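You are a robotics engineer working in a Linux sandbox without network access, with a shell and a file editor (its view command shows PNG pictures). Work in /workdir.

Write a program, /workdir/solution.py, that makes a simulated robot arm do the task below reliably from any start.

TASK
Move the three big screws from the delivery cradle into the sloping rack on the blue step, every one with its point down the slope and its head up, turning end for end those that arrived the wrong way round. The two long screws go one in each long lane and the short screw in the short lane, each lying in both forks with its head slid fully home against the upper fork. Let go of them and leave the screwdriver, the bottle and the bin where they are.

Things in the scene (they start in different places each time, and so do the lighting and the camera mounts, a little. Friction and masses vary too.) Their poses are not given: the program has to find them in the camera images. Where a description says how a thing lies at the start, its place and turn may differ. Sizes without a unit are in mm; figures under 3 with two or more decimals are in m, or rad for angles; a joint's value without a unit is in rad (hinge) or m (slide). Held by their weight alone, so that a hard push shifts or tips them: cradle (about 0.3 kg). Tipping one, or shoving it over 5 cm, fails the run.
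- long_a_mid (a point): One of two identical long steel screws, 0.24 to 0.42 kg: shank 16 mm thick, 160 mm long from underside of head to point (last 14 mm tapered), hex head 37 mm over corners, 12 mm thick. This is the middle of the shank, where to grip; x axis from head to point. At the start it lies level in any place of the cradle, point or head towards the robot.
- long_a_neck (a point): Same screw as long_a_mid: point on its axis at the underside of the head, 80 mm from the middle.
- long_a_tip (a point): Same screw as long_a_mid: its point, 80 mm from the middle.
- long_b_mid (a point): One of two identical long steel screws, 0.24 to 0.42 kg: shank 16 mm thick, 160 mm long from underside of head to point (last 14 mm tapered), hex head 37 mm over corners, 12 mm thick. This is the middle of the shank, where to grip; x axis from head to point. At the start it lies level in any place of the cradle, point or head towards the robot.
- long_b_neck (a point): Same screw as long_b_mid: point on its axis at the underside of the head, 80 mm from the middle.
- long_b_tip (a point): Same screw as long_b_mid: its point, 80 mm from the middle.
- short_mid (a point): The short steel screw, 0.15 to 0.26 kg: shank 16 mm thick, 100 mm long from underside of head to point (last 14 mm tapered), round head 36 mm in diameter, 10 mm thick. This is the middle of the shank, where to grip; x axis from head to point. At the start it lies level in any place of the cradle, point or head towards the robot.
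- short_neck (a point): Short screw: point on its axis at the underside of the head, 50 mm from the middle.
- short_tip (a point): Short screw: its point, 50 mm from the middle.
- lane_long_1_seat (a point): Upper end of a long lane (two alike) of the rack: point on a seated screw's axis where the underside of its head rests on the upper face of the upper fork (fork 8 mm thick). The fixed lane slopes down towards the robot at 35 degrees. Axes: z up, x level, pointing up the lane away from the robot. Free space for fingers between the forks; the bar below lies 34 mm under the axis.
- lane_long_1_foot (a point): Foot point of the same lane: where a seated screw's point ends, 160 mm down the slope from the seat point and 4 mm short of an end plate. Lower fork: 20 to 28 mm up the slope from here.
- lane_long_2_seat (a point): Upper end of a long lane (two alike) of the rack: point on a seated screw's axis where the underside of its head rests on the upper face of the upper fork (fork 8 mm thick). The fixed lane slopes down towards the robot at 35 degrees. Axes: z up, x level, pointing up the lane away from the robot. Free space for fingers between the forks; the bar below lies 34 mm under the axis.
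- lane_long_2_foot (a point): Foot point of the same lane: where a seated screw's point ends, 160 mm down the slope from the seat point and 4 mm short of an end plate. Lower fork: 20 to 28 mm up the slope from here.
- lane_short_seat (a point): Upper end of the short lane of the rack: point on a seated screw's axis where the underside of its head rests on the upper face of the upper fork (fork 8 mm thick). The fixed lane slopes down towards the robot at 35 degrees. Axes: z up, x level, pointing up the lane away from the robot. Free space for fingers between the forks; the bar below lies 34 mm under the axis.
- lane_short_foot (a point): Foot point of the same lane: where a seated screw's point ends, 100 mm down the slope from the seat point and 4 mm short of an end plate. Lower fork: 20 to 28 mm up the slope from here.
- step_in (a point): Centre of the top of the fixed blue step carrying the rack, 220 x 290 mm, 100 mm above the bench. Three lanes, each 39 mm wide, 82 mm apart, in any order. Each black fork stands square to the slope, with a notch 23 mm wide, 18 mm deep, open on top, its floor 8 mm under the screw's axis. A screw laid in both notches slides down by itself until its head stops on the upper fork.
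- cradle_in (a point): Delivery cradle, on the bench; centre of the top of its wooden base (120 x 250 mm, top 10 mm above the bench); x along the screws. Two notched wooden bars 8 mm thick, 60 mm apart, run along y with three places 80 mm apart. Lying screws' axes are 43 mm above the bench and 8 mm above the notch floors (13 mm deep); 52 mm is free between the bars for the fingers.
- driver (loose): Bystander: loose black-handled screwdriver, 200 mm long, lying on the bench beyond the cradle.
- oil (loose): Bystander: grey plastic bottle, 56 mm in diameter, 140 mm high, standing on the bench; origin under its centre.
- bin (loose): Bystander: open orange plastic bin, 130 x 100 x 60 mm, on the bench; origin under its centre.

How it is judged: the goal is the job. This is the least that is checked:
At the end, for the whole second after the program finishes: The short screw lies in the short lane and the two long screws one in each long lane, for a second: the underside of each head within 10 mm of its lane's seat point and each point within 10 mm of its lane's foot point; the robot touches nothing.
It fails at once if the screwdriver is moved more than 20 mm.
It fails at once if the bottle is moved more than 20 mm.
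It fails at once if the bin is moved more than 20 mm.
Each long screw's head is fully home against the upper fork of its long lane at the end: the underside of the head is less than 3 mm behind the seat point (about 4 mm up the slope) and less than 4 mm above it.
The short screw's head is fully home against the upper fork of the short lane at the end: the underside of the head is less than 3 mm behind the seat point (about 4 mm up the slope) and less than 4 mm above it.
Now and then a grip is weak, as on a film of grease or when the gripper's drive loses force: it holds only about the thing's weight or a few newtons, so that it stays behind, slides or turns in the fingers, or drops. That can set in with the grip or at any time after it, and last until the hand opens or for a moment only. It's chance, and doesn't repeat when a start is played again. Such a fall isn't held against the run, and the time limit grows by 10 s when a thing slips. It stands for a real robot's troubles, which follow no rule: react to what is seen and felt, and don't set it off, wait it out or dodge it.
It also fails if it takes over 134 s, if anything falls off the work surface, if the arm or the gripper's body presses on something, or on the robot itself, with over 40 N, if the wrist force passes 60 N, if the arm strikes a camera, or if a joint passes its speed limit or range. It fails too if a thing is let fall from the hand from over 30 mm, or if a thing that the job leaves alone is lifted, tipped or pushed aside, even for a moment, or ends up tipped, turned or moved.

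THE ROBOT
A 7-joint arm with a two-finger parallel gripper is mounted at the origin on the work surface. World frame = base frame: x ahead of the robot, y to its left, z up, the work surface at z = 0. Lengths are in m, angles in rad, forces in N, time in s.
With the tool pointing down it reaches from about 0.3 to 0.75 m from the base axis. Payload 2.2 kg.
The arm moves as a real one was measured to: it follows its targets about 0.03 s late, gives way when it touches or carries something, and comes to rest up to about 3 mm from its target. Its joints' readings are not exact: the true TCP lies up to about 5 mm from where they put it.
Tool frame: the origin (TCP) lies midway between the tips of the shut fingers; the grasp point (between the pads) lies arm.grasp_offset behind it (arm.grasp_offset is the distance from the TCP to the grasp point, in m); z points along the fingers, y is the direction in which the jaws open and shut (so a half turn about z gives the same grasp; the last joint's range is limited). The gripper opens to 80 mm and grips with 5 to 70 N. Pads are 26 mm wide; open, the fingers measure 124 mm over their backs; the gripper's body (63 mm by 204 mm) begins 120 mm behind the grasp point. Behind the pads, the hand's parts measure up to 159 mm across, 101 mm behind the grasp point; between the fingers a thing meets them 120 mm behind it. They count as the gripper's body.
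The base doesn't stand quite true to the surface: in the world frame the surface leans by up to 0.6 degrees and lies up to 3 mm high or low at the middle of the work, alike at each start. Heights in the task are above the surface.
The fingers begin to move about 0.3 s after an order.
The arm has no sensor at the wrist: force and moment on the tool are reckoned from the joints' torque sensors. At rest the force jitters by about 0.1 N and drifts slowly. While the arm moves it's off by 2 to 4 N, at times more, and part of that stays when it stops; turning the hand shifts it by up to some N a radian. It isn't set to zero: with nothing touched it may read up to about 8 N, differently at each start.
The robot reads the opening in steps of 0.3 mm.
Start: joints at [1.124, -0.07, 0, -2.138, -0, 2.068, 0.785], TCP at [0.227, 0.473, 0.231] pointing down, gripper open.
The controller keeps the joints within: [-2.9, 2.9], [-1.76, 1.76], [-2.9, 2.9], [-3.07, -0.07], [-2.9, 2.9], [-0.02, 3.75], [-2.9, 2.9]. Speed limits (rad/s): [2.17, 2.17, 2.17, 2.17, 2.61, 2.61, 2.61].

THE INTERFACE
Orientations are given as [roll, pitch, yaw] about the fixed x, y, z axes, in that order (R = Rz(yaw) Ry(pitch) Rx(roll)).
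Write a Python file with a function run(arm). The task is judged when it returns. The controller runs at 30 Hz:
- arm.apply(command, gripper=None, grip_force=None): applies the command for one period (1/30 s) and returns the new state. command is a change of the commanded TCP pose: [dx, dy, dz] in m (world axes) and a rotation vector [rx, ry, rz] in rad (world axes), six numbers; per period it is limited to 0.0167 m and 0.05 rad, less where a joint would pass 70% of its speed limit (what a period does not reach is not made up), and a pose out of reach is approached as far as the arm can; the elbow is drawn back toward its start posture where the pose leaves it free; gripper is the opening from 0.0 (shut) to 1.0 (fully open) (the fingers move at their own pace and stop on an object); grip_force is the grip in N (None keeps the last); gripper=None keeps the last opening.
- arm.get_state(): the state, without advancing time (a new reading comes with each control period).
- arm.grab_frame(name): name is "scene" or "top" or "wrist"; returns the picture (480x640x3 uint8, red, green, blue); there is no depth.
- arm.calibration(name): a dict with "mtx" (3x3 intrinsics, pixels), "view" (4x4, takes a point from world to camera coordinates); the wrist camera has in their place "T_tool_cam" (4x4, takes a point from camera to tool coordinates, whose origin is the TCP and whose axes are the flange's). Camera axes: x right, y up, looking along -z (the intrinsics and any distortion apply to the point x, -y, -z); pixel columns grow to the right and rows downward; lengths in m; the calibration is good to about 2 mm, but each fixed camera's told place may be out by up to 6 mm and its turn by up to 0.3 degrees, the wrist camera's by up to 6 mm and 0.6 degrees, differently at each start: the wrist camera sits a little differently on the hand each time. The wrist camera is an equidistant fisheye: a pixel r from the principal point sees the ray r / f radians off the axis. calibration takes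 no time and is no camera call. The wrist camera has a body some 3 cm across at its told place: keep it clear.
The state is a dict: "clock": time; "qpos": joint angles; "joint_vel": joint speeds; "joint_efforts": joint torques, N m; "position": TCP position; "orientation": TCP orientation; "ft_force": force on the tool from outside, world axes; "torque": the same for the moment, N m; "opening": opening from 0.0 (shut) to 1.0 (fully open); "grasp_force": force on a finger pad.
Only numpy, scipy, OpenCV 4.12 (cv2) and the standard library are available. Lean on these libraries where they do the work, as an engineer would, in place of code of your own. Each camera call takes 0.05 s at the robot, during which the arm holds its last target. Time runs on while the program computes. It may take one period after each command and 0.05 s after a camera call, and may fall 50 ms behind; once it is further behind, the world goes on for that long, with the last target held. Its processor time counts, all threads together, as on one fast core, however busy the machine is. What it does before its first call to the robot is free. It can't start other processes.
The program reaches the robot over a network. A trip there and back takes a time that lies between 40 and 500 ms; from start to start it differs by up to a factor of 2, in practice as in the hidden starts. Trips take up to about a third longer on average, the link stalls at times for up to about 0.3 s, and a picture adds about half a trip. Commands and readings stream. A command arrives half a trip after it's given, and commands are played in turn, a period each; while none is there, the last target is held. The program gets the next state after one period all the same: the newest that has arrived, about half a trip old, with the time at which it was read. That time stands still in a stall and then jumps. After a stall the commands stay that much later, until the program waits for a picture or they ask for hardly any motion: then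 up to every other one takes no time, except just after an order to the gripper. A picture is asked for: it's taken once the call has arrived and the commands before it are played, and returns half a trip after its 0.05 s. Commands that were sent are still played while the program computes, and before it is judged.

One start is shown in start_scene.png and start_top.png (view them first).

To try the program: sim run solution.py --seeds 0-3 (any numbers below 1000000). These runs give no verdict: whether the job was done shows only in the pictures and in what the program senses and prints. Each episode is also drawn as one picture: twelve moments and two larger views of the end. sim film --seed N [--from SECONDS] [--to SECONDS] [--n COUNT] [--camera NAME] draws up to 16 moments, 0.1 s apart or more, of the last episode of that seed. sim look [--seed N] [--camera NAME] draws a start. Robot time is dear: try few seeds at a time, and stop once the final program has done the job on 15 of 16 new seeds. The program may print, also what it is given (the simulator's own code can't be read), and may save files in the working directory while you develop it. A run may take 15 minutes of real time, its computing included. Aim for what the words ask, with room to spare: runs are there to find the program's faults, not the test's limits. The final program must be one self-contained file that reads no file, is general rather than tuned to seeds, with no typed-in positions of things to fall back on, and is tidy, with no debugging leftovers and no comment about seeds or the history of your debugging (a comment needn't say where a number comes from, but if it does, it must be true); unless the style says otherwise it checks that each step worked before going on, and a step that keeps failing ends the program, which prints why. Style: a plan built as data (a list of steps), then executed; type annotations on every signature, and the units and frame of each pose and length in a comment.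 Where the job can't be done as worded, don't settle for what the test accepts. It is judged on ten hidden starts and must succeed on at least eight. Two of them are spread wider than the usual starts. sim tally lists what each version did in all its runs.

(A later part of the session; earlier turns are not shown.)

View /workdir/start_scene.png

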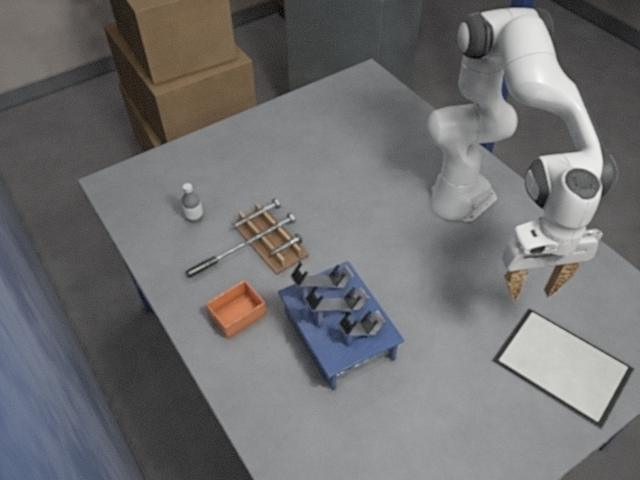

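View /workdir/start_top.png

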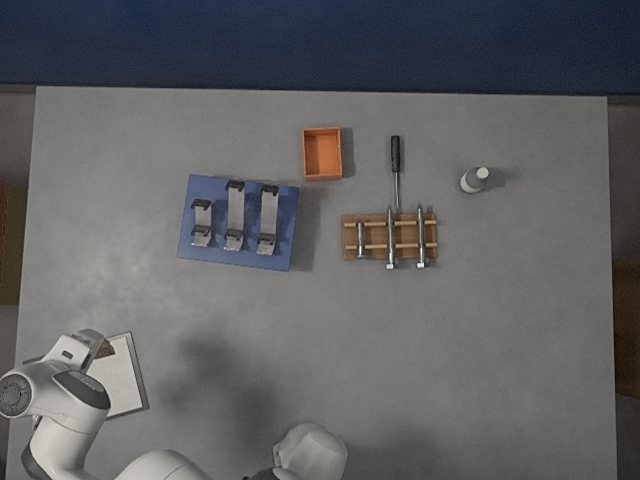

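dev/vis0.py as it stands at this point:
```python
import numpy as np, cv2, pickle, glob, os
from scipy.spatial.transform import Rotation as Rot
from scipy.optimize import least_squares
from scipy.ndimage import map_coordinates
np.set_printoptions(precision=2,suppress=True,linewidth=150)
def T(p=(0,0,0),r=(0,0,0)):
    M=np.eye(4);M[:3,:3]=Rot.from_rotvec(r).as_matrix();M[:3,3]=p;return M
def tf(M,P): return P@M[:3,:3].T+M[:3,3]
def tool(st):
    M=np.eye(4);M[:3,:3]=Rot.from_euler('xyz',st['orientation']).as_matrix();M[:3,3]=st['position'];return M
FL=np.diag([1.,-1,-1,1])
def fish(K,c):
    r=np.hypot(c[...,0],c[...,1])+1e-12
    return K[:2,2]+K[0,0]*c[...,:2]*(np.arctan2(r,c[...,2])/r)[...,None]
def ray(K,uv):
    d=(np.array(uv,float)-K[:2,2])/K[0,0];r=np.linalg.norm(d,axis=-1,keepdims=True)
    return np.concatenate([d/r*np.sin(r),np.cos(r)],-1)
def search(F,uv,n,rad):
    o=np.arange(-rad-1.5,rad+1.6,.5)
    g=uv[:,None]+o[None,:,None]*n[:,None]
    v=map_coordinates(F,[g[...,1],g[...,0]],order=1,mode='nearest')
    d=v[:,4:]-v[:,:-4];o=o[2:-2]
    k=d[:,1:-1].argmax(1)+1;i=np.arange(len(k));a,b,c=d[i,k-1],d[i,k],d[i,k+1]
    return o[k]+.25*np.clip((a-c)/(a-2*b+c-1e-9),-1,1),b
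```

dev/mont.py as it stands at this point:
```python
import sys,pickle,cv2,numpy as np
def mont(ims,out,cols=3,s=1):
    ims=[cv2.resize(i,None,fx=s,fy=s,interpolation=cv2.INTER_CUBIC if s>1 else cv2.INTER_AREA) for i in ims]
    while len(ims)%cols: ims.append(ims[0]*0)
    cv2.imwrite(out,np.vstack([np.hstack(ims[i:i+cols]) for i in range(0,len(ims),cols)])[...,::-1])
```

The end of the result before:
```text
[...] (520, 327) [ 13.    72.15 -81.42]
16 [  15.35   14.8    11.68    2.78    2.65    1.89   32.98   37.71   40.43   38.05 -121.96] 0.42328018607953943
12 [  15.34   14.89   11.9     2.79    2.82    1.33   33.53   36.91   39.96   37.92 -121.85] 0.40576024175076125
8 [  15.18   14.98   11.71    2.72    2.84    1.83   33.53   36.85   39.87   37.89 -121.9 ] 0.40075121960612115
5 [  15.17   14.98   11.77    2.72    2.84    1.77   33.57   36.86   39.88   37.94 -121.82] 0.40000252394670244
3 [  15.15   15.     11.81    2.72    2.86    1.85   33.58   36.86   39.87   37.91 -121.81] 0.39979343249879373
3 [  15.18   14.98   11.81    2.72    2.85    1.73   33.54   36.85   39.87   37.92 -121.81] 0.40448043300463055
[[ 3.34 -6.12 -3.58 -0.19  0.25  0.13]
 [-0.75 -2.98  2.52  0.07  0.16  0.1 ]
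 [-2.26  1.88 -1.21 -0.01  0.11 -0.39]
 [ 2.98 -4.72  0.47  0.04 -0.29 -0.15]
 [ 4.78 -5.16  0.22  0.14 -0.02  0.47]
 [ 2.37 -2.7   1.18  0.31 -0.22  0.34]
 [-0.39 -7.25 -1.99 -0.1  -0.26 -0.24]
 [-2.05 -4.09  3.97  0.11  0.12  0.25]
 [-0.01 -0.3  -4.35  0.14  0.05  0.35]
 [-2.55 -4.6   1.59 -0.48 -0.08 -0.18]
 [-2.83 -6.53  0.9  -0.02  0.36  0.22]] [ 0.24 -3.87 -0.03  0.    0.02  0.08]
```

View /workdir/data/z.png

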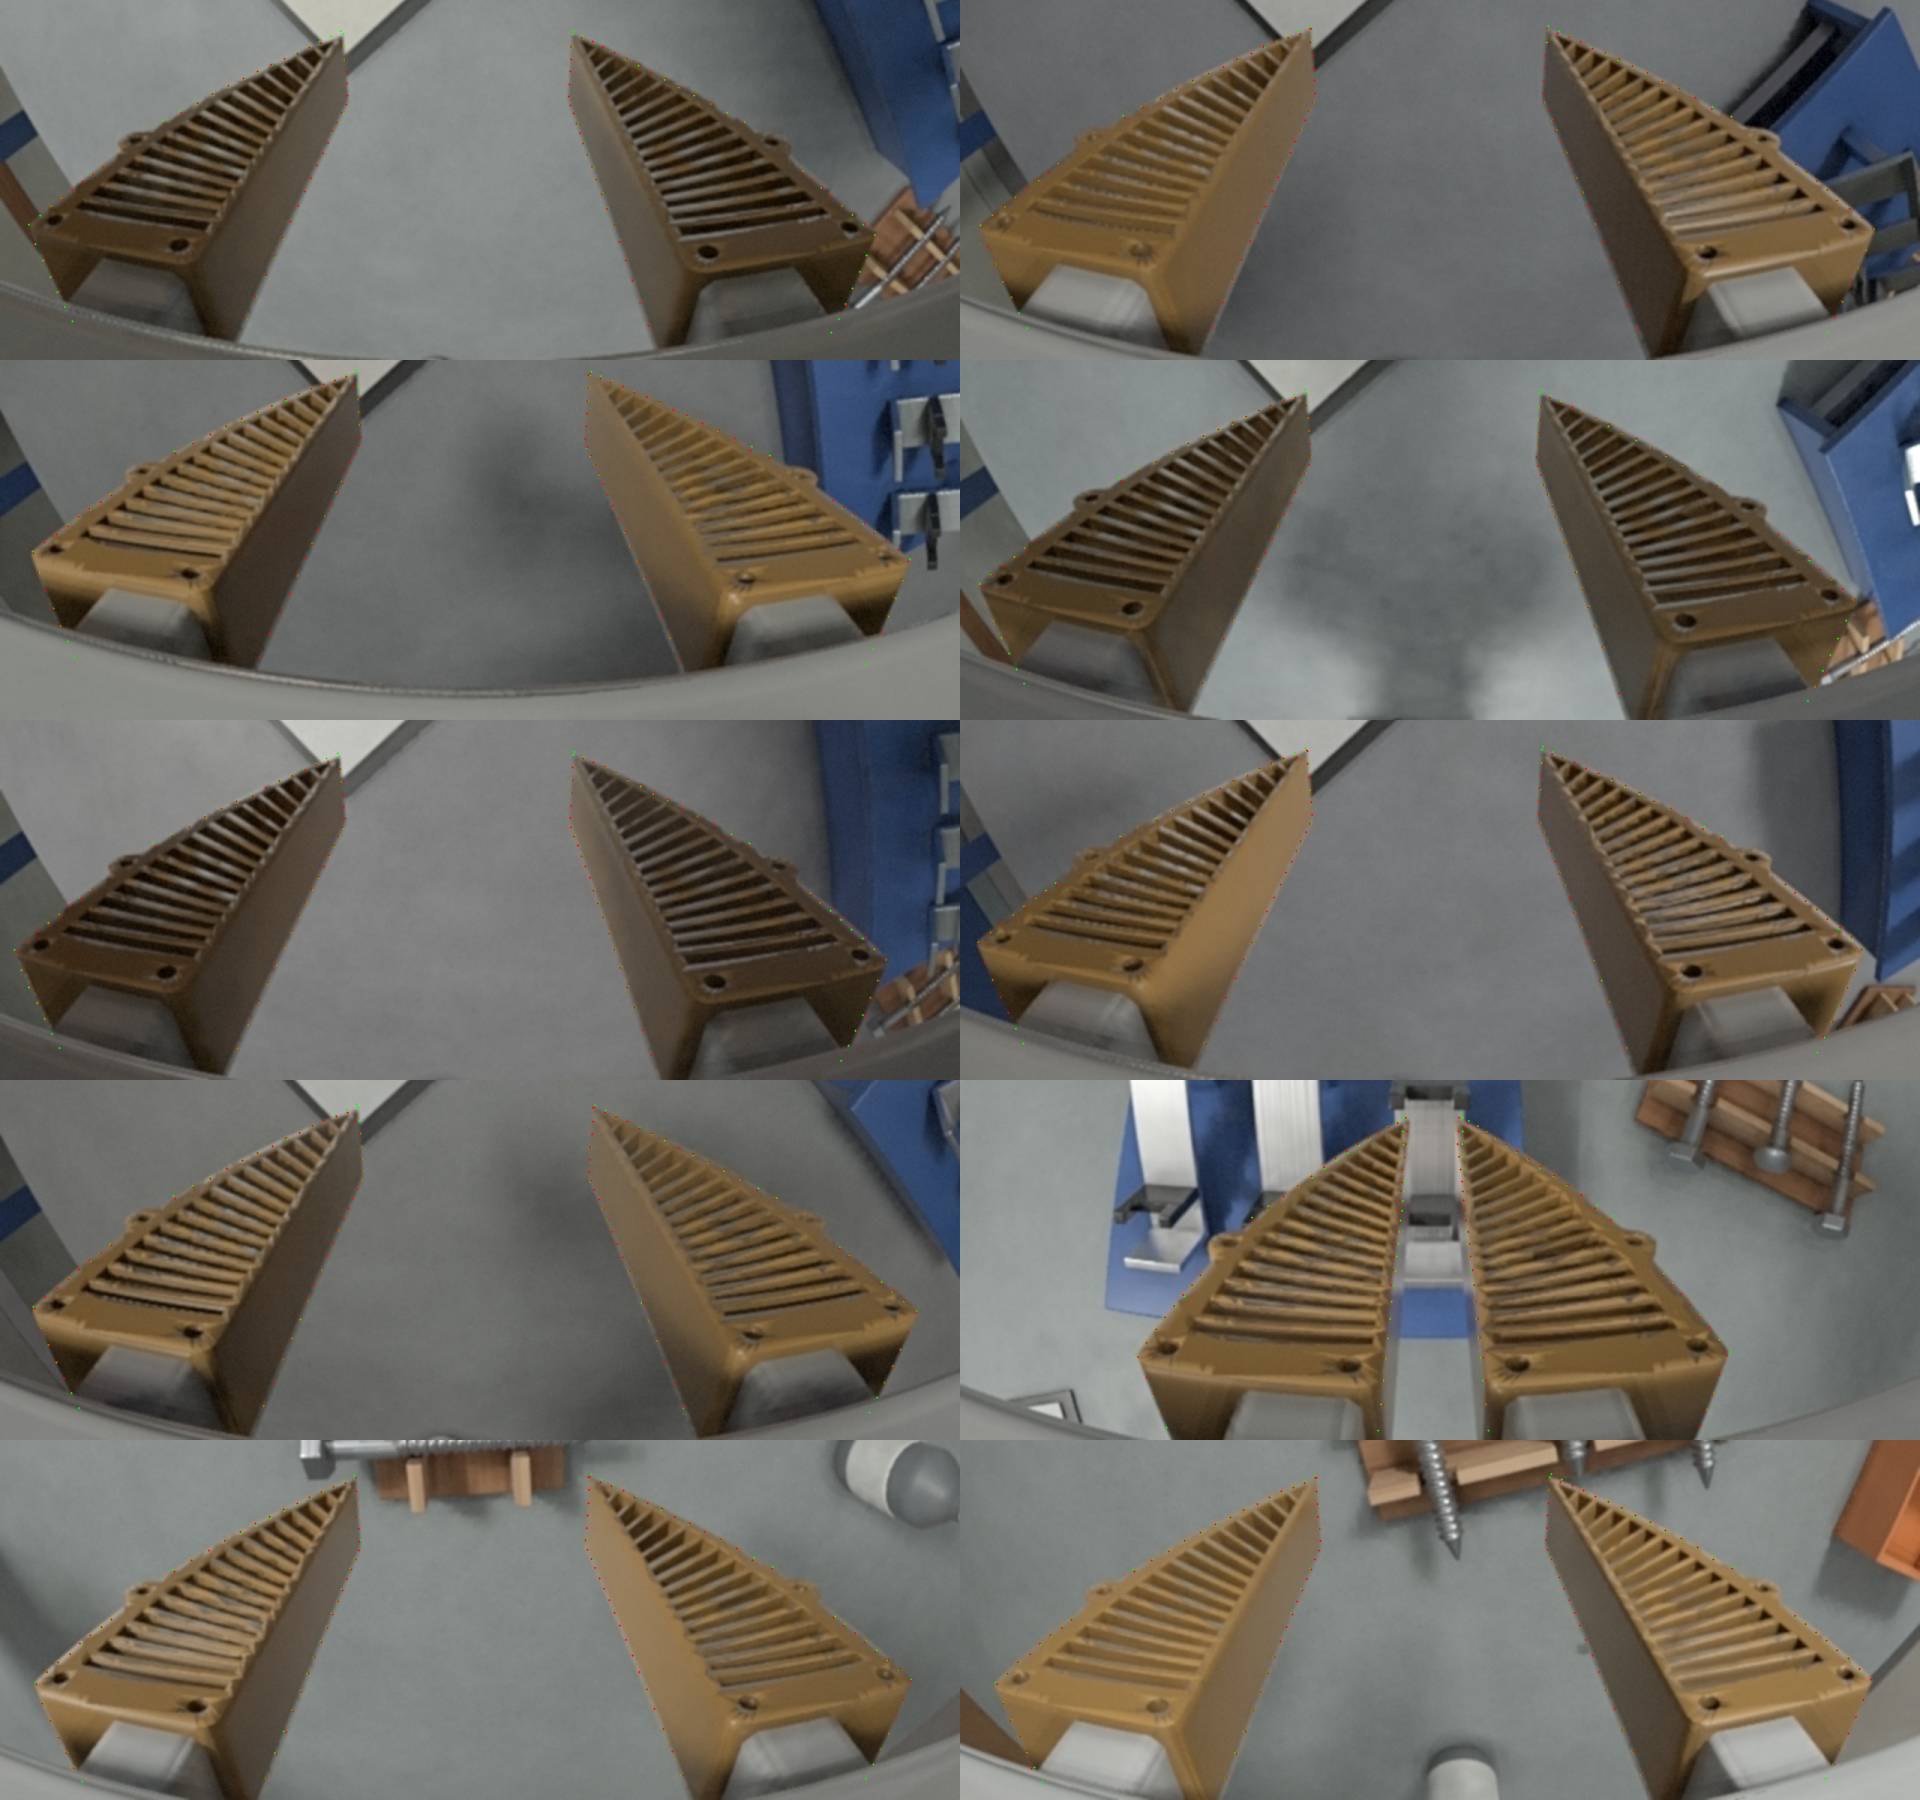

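```bash
cd /workdir; cat > dev/rack.py <<'E'
import sys;sys.path.insert(0,'dev')
from vis0 import *;from mont import mont
import itertools
a=pickle.load(open('data/a_310300.pkl','rb'))
K=a['cal']['wrist']['mtx'];T0=a['cal']['wrist']['T_tool_cam']@FL
S=[s for s in a['shots'] if s[0] in('rack_v','rack_v90','rack_side','rack_t','lane')]
def boxes(g,Ls=(.1,.16,.16)):
    fx,fz,bt,pt,ph,st,bx,w=g*1e-3
    B=[(np.eye(4),(-.11,-.145,-st),(.11,.145,0),1)]
    for y,L in zip((-.082,0,.082),Ls):
        M=T((fx,y,fz),(0,-np.radians(35),0));h=.0195
        B+=[(M,(-.004-pt,-w,-.034-bt),(L+bx,w,-.034),2),(M,(-.004-pt,-w,-.034),(-.004,w,ph),2)]
        for x in(.02,L-.008):
            B+=[(M,(x,-h,-.034),(x+.008,h,-.008),3),(M,(x,-h,-.008),(x+.008,-.0115,.01),3),(M,(x,.0115,-.008),(x+.008,h,.01),3)]
    return B
def cast(B,o,d):
    best=np.full(len(d),9.);lab=np.zeros(len(d),int)
    for M,lo,hi,m in B:
        oo=(o-M[:3,3])@M[:3,:3];dd=d@M[:3,:3]
        t1=(lo-oo)/dd;t2=(hi-oo)/dd;tn=np.minimum(t1,t2).max(1);tx=np.maximum(t1,t2).min(1)
        h=(tn<tx)&(tn<best);best[h]=tn[h];lab[h]=m
    return best,lab
g=np.array([-70,40,4,4,12,12,0,19.5]);g0=g.copy()
idx=[];U=[];AX=[]
for i,(M,lo,hi,m) in enumerate(boxes(g)):
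    for ax in range(3):
        n=max(1,int((hi[ax]-lo[ax])/.006))
        for c in itertools.product((0,1),repeat=2):
            for t in (np.arange(n)+.5)/n: U.append(np.insert(np.array(c,float),ax,t));idx.append(i);AX.append(ax)
idx=np.array(idx);U=np.array(U);AX=np.array(AX)
def pts(g):
    B=boxes(g);M=np.array([b[0] for b in B])[idx];lo=np.array([b[1] for b in B])[idx];hi=np.array([b[2] for b in B])[idx]
    return np.einsum('nij,nj->ni',M[:,:3,:3],lo+U*(hi-lo))+M[:,:3,3],M[np.arange(len(idx)),:3,AX]
def X(x): return T(x[:3]*1e-3,np.radians(x[3:]))
W0=T((.4857,.2374,.1),(0,0,np.radians(-3.1)))
z=np.r_[g,np.zeros(12+6*len(S))];z[14:20]=[-2.5,-4.5,-1,0,.25,.25]
def cam(z,i): return np.linalg.inv(W0@X(z[8:14]))@tool(S[i][3])@X(z[20+6*i:26+6*i])@T0@X(z[14:20])
for rad in(14,12,10,8,6,4,3,2,2):
    obs=[];ims=[];B=boxes(z[:8]);P,D=pts(z[:8])
    for i,s in enumerate(S):
        C=cam(z,i);Ci=np.linalg.inv(C);im=cv2.GaussianBlur(s[2].astype(np.float32),(0,0),.8)
        fm=cv2.dilate(np.uint8(im[...,0]-im[...,2]>22),np.ones((15,15)))
        uv=fish(K,tf(Ci,P));t=fish(K,tf(Ci,P+.001*D))-uv;n=t[:,::-1]*[-1,1];n/=np.linalg.norm(n,axis=1)[:,None]
        d=P-C[:3,3];r=np.linalg.norm(d,axis=1);vis=cast(B,C[:3,3],d/r[:,None])[0]>r-.001
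        l0=cast(B,C[:3,3],ray(K,uv-.3*n)@C[:3,:3].T)[1];l1=cast(B,C[:3,3],ray(K,uv+.3*n)@C[:3,:3].T)[1]
        l2=cast(B,C[:3,3],ray(K,uv-3*n)@C[:3,:3].T)[1];l3=cast(B,C[:3,3],ray(K,uv+3*n)@C[:3,:3].T)[1]
        sw=l0>l1;n[sw]*=-1;lo=np.minimum(l0,l1);hi=np.maximum(l0,l1)
        ok=vis&(l0!=l1)&(l0==l2)&(l1==l3)&(map_coordinates(fm,uv.T[::-1],order=0,cval=1)==0)
        Wm=im[...,0]-im[...,2];Lm=im.mean(2)*.5
        o=np.zeros(len(P));b=o.copy()
        for msk,F in(((lo==0)&(hi==1),-Wm),(lo==1,Wm),((lo!=1)&(hi==3),-Lm)):
            k=msk&ok
            if k.any():o[k],b[k]=search(F,uv[k],n[k],rad)
        ok&=b>4;q=uv+o[:,None]*n;obs.append((q[ok],n[ok],ok))
        v=cv2.resize(s[2],None,fx=3,fy=3,interpolation=2)
        for p in uv[ok]:cv2.circle(v,tuple(np.int32(p*3+1.5)),2,(0,255,0),-1)
        for p in q[ok]:cv2.circle(v,tuple(np.int32(p*3+1.5)),1,(255,0,0),-1)
        ims.append(v[240:1140,480:1440])
    def res(z):
        P=pts(z[:8])[0]
        r=np.concatenate([((fish(K,tf(np.linalg.inv(cam(z,i)),P[ok]))-q)*n).sum(1) for i,(q,n,ok) in enumerate(obs)])
        return np.r_[r/(1+(r/max(.7,rad/3))**2)**.25,(z[:8]-g0)/[30,30,1,1,3,3,1,.5],z[8:14]/[20,20,5,1,1,5],z[14:20]/[3,3,3,.3,.3,.3],(z[20:].reshape(-1,6)/[.3,.3,.3,.03,.03,.03]).ravel()*3]
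    r=least_squares(res,z,max_nfev=8);z=r.x;print(rad,z[:8],z[8:14],z[14:20],np.median(abs(r.fun)))
print(z[20:].reshape(-1,6))
mont(ims[:4],'data/z.png',2,1)
E
python3 dev/rack.py
```

View /workdir/data/z.png

```text
14 [-65.64  46.58   0.14   2.34  12.79   4.03  -0.44  19.7 ] [-4.51 -3.04 -5.91 -0.12  0.3  -0.27] [-3.67 -4.17  1.52  0.18  0.5  -0.05] 0.3645168744033568
12 [-65.35  46.72  -0.11   2.4   12.93   4.07   1.84  19.74] [-4.43 -3.19 -6.26 -0.05  0.17 -0.31] [-3.41 -3.63  1.92  0.26  0.49 -0.01] 0.3164644916368399
10 [-65.22  46.96  -0.08   2.32  13.     3.78  -0.96  19.77] [-4.67 -3.04 -6.04 -0.08  0.09 -0.31] [-3.67 -3.96  1.56  0.2   0.5  -0.03] 0.30404242322157476
8 [-65.23  46.74  -0.16   2.29  13.14   4.12  -0.42  19.79] [-4.53 -3.17 -6.17 -0.08  0.13 -0.31] [-3.51 -3.77  1.78  0.23  0.5  -0.01] 0.3103804794647707
6 [-65.14  46.81  -0.15   2.21  13.31   4.09  -0.73  19.8 ] [-4.59 -3.14 -6.14 -0.08  0.09 -0.3 ] [-3.54 -3.89  1.69  0.21  0.49 -0.02] 0.30242782868201534
4 [-65.1   46.89  -0.1    2.12  13.49   4.03  -0.62  19.81] [-4.65 -3.1  -6.1  -0.09  0.06 -0.3 ] [-3.61 -3.96  1.61  0.2   0.5  -0.02] 0.29801043844231706
3 [-65.1   46.94  -0.07   2.03  13.7    4.16  -0.52  19.81] [-4.67 -3.08 -6.09 -0.1   0.06 -0.31] [-3.66 -3.99  1.58  0.19  0.5  -0.02] 0.2950111114233549
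2 [-65.09  47.    -0.05   2.06  13.75   4.07  -0.42  19.82] [-4.72 -3.07 -6.08 -0.1   0.05 -0.31] [-3.68 -4.04  1.56  0.18  0.5  -0.02] 0.2904495395124635
2 [-65.08  47.    -0.03   2.01  13.83   4.08  -0.58  19.82] [-4.72 -3.07 -6.07 -0.1   0.04 -0.31] [-3.7  -4.04  1.56  0.18  0.51 -0.02] 0.29260946354584394
[[-0.19 -0.16 -0.07  0.   -0.01 -0.  ]
 [-0.22  0.23 -0.05 -0.01 -0.01 -0.  ]
 [ 0.26 -0.26 -0.03  0.01  0.01 -0.  ]
 [-0.11  0.06 -0.05 -0.   -0.    0.  ]
 [ 0.04 -0.29  0.02  0.01  0.    0.01]
 [ 0.13  0.1   0.09 -0.    0.    0.  ]
 [ 0.1   0.31  0.09 -0.01  0.   -0.  ]]
```

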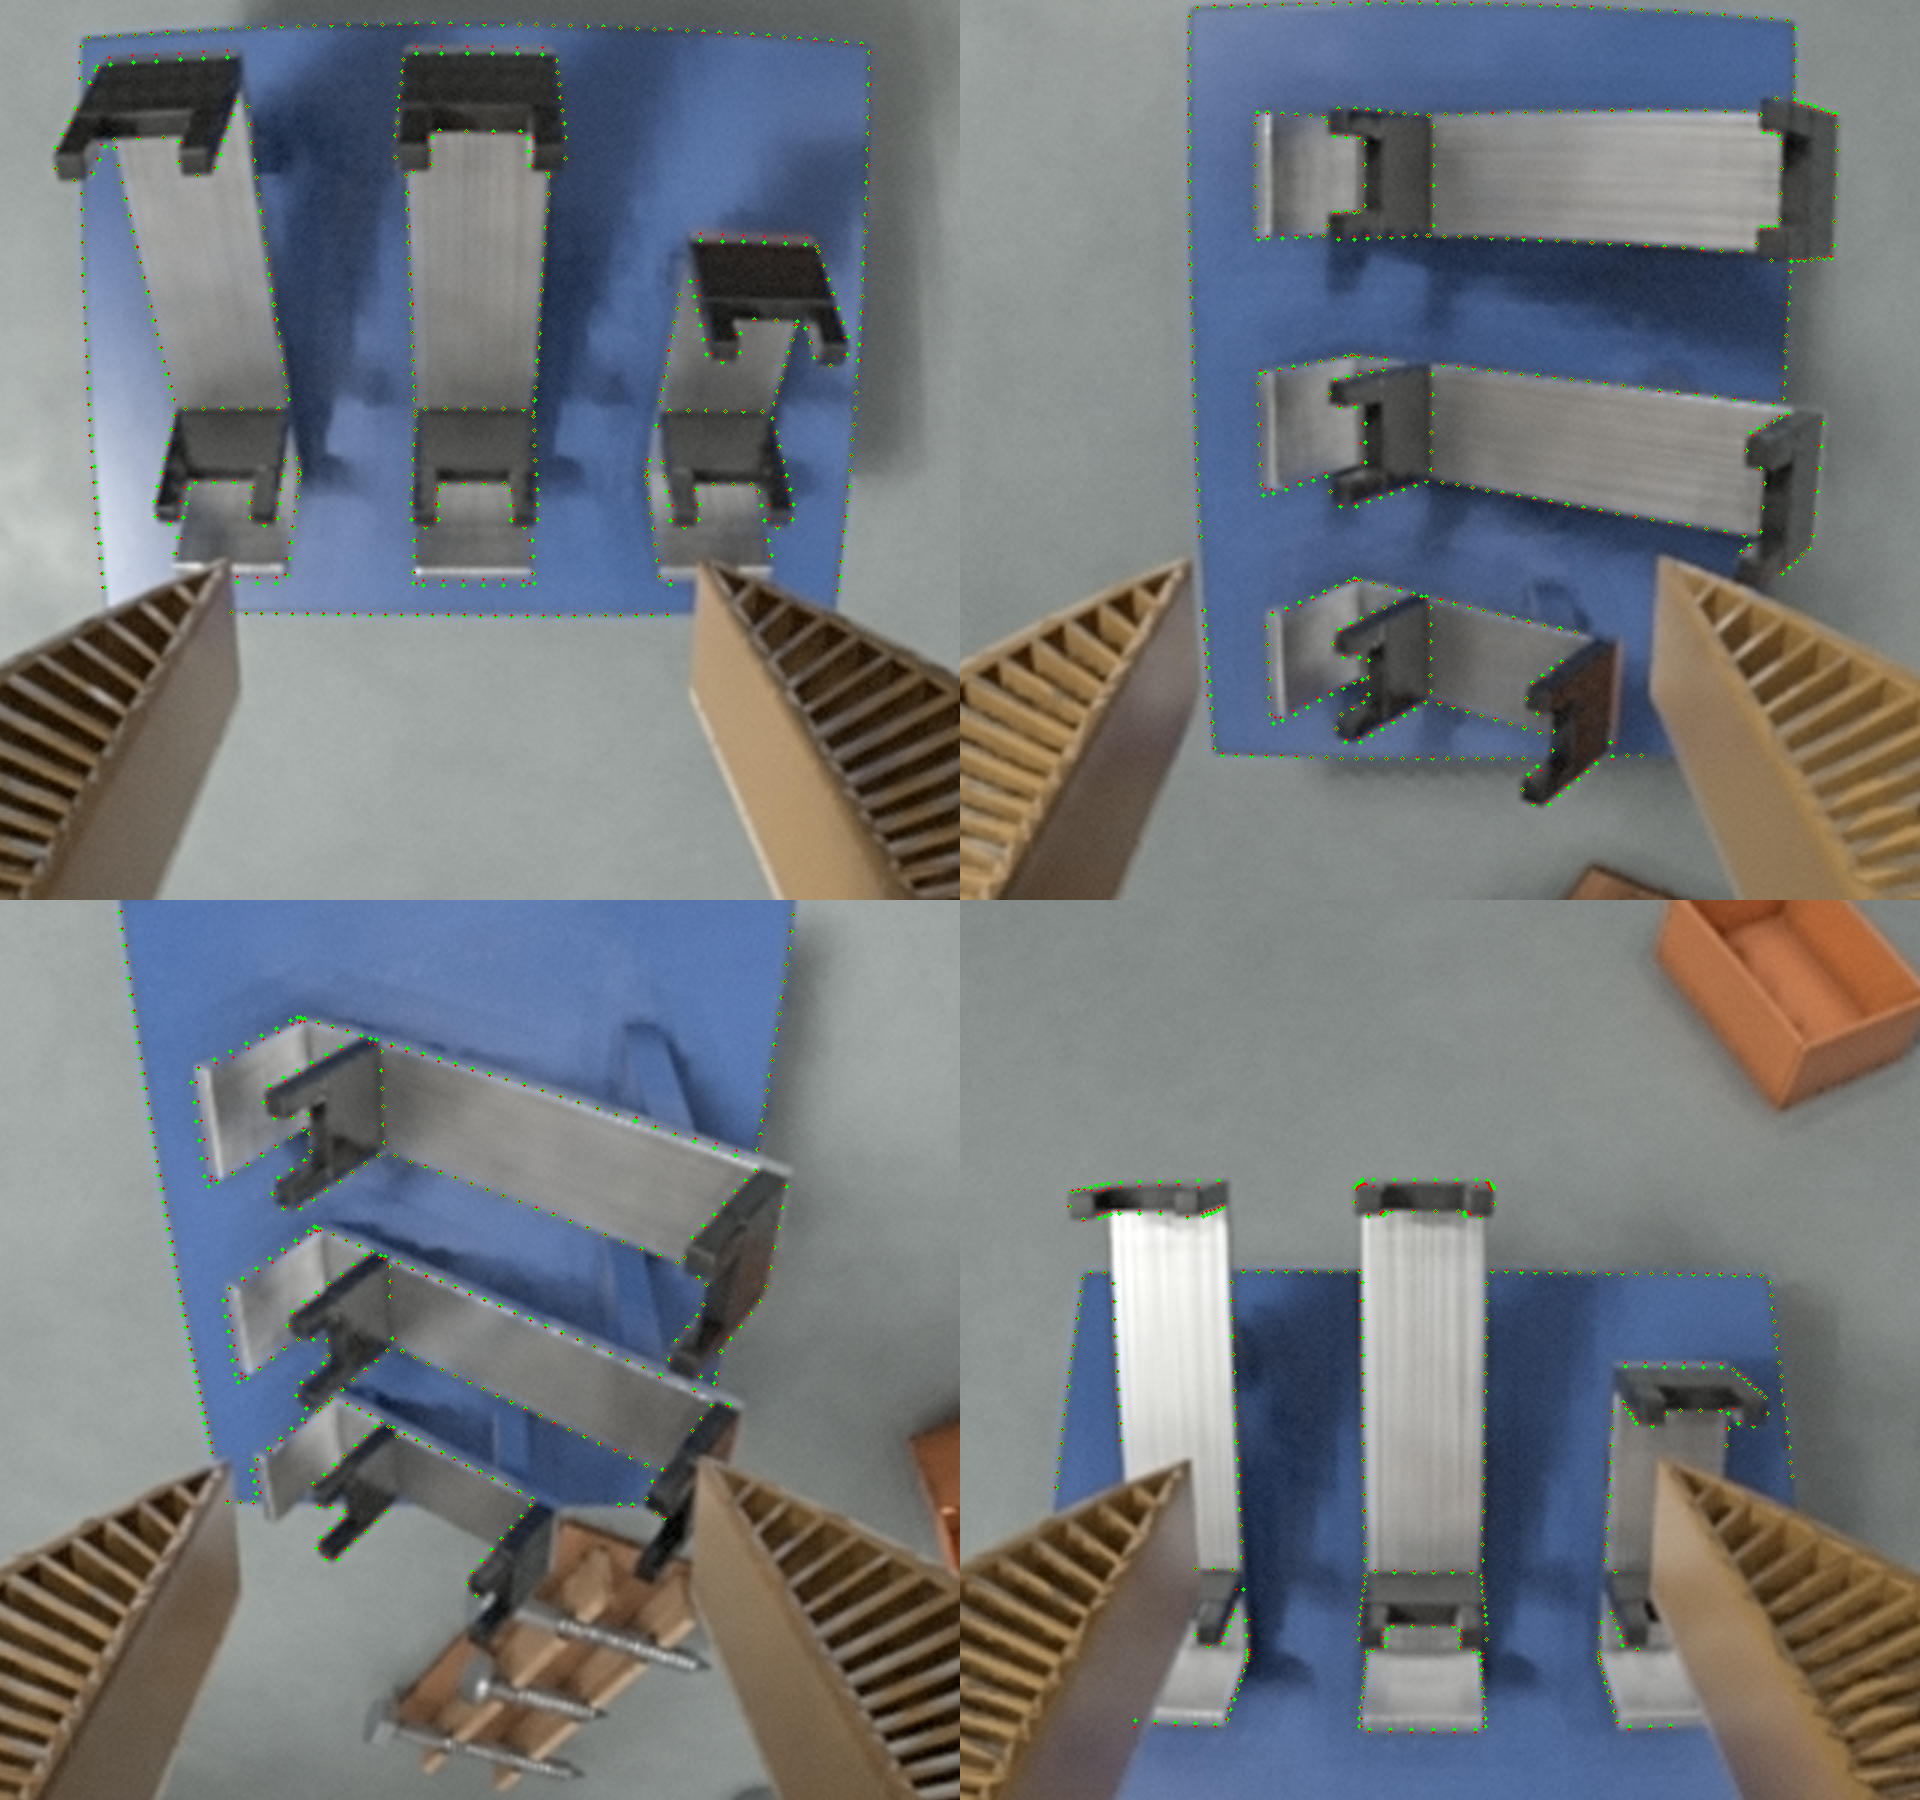

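```bash
cd /workdir; python3 - <<'E'
import sys,glob,os;sys.path.insert(0,'dev')
from mont import *
d=pickle.load(open('data/a_310300.pkl','rb'));S={s[0]:s[2] for s in d['shots']}
mont([S['cr'][90:330,160:480],S['cr90'][20:260,150:470],S['cr_lo'][130:370+40,100:420][40:],S['cr180'][70:310,230:550]],'data/z2.png',2,3)
E
```

View /workdir/data/z2.png

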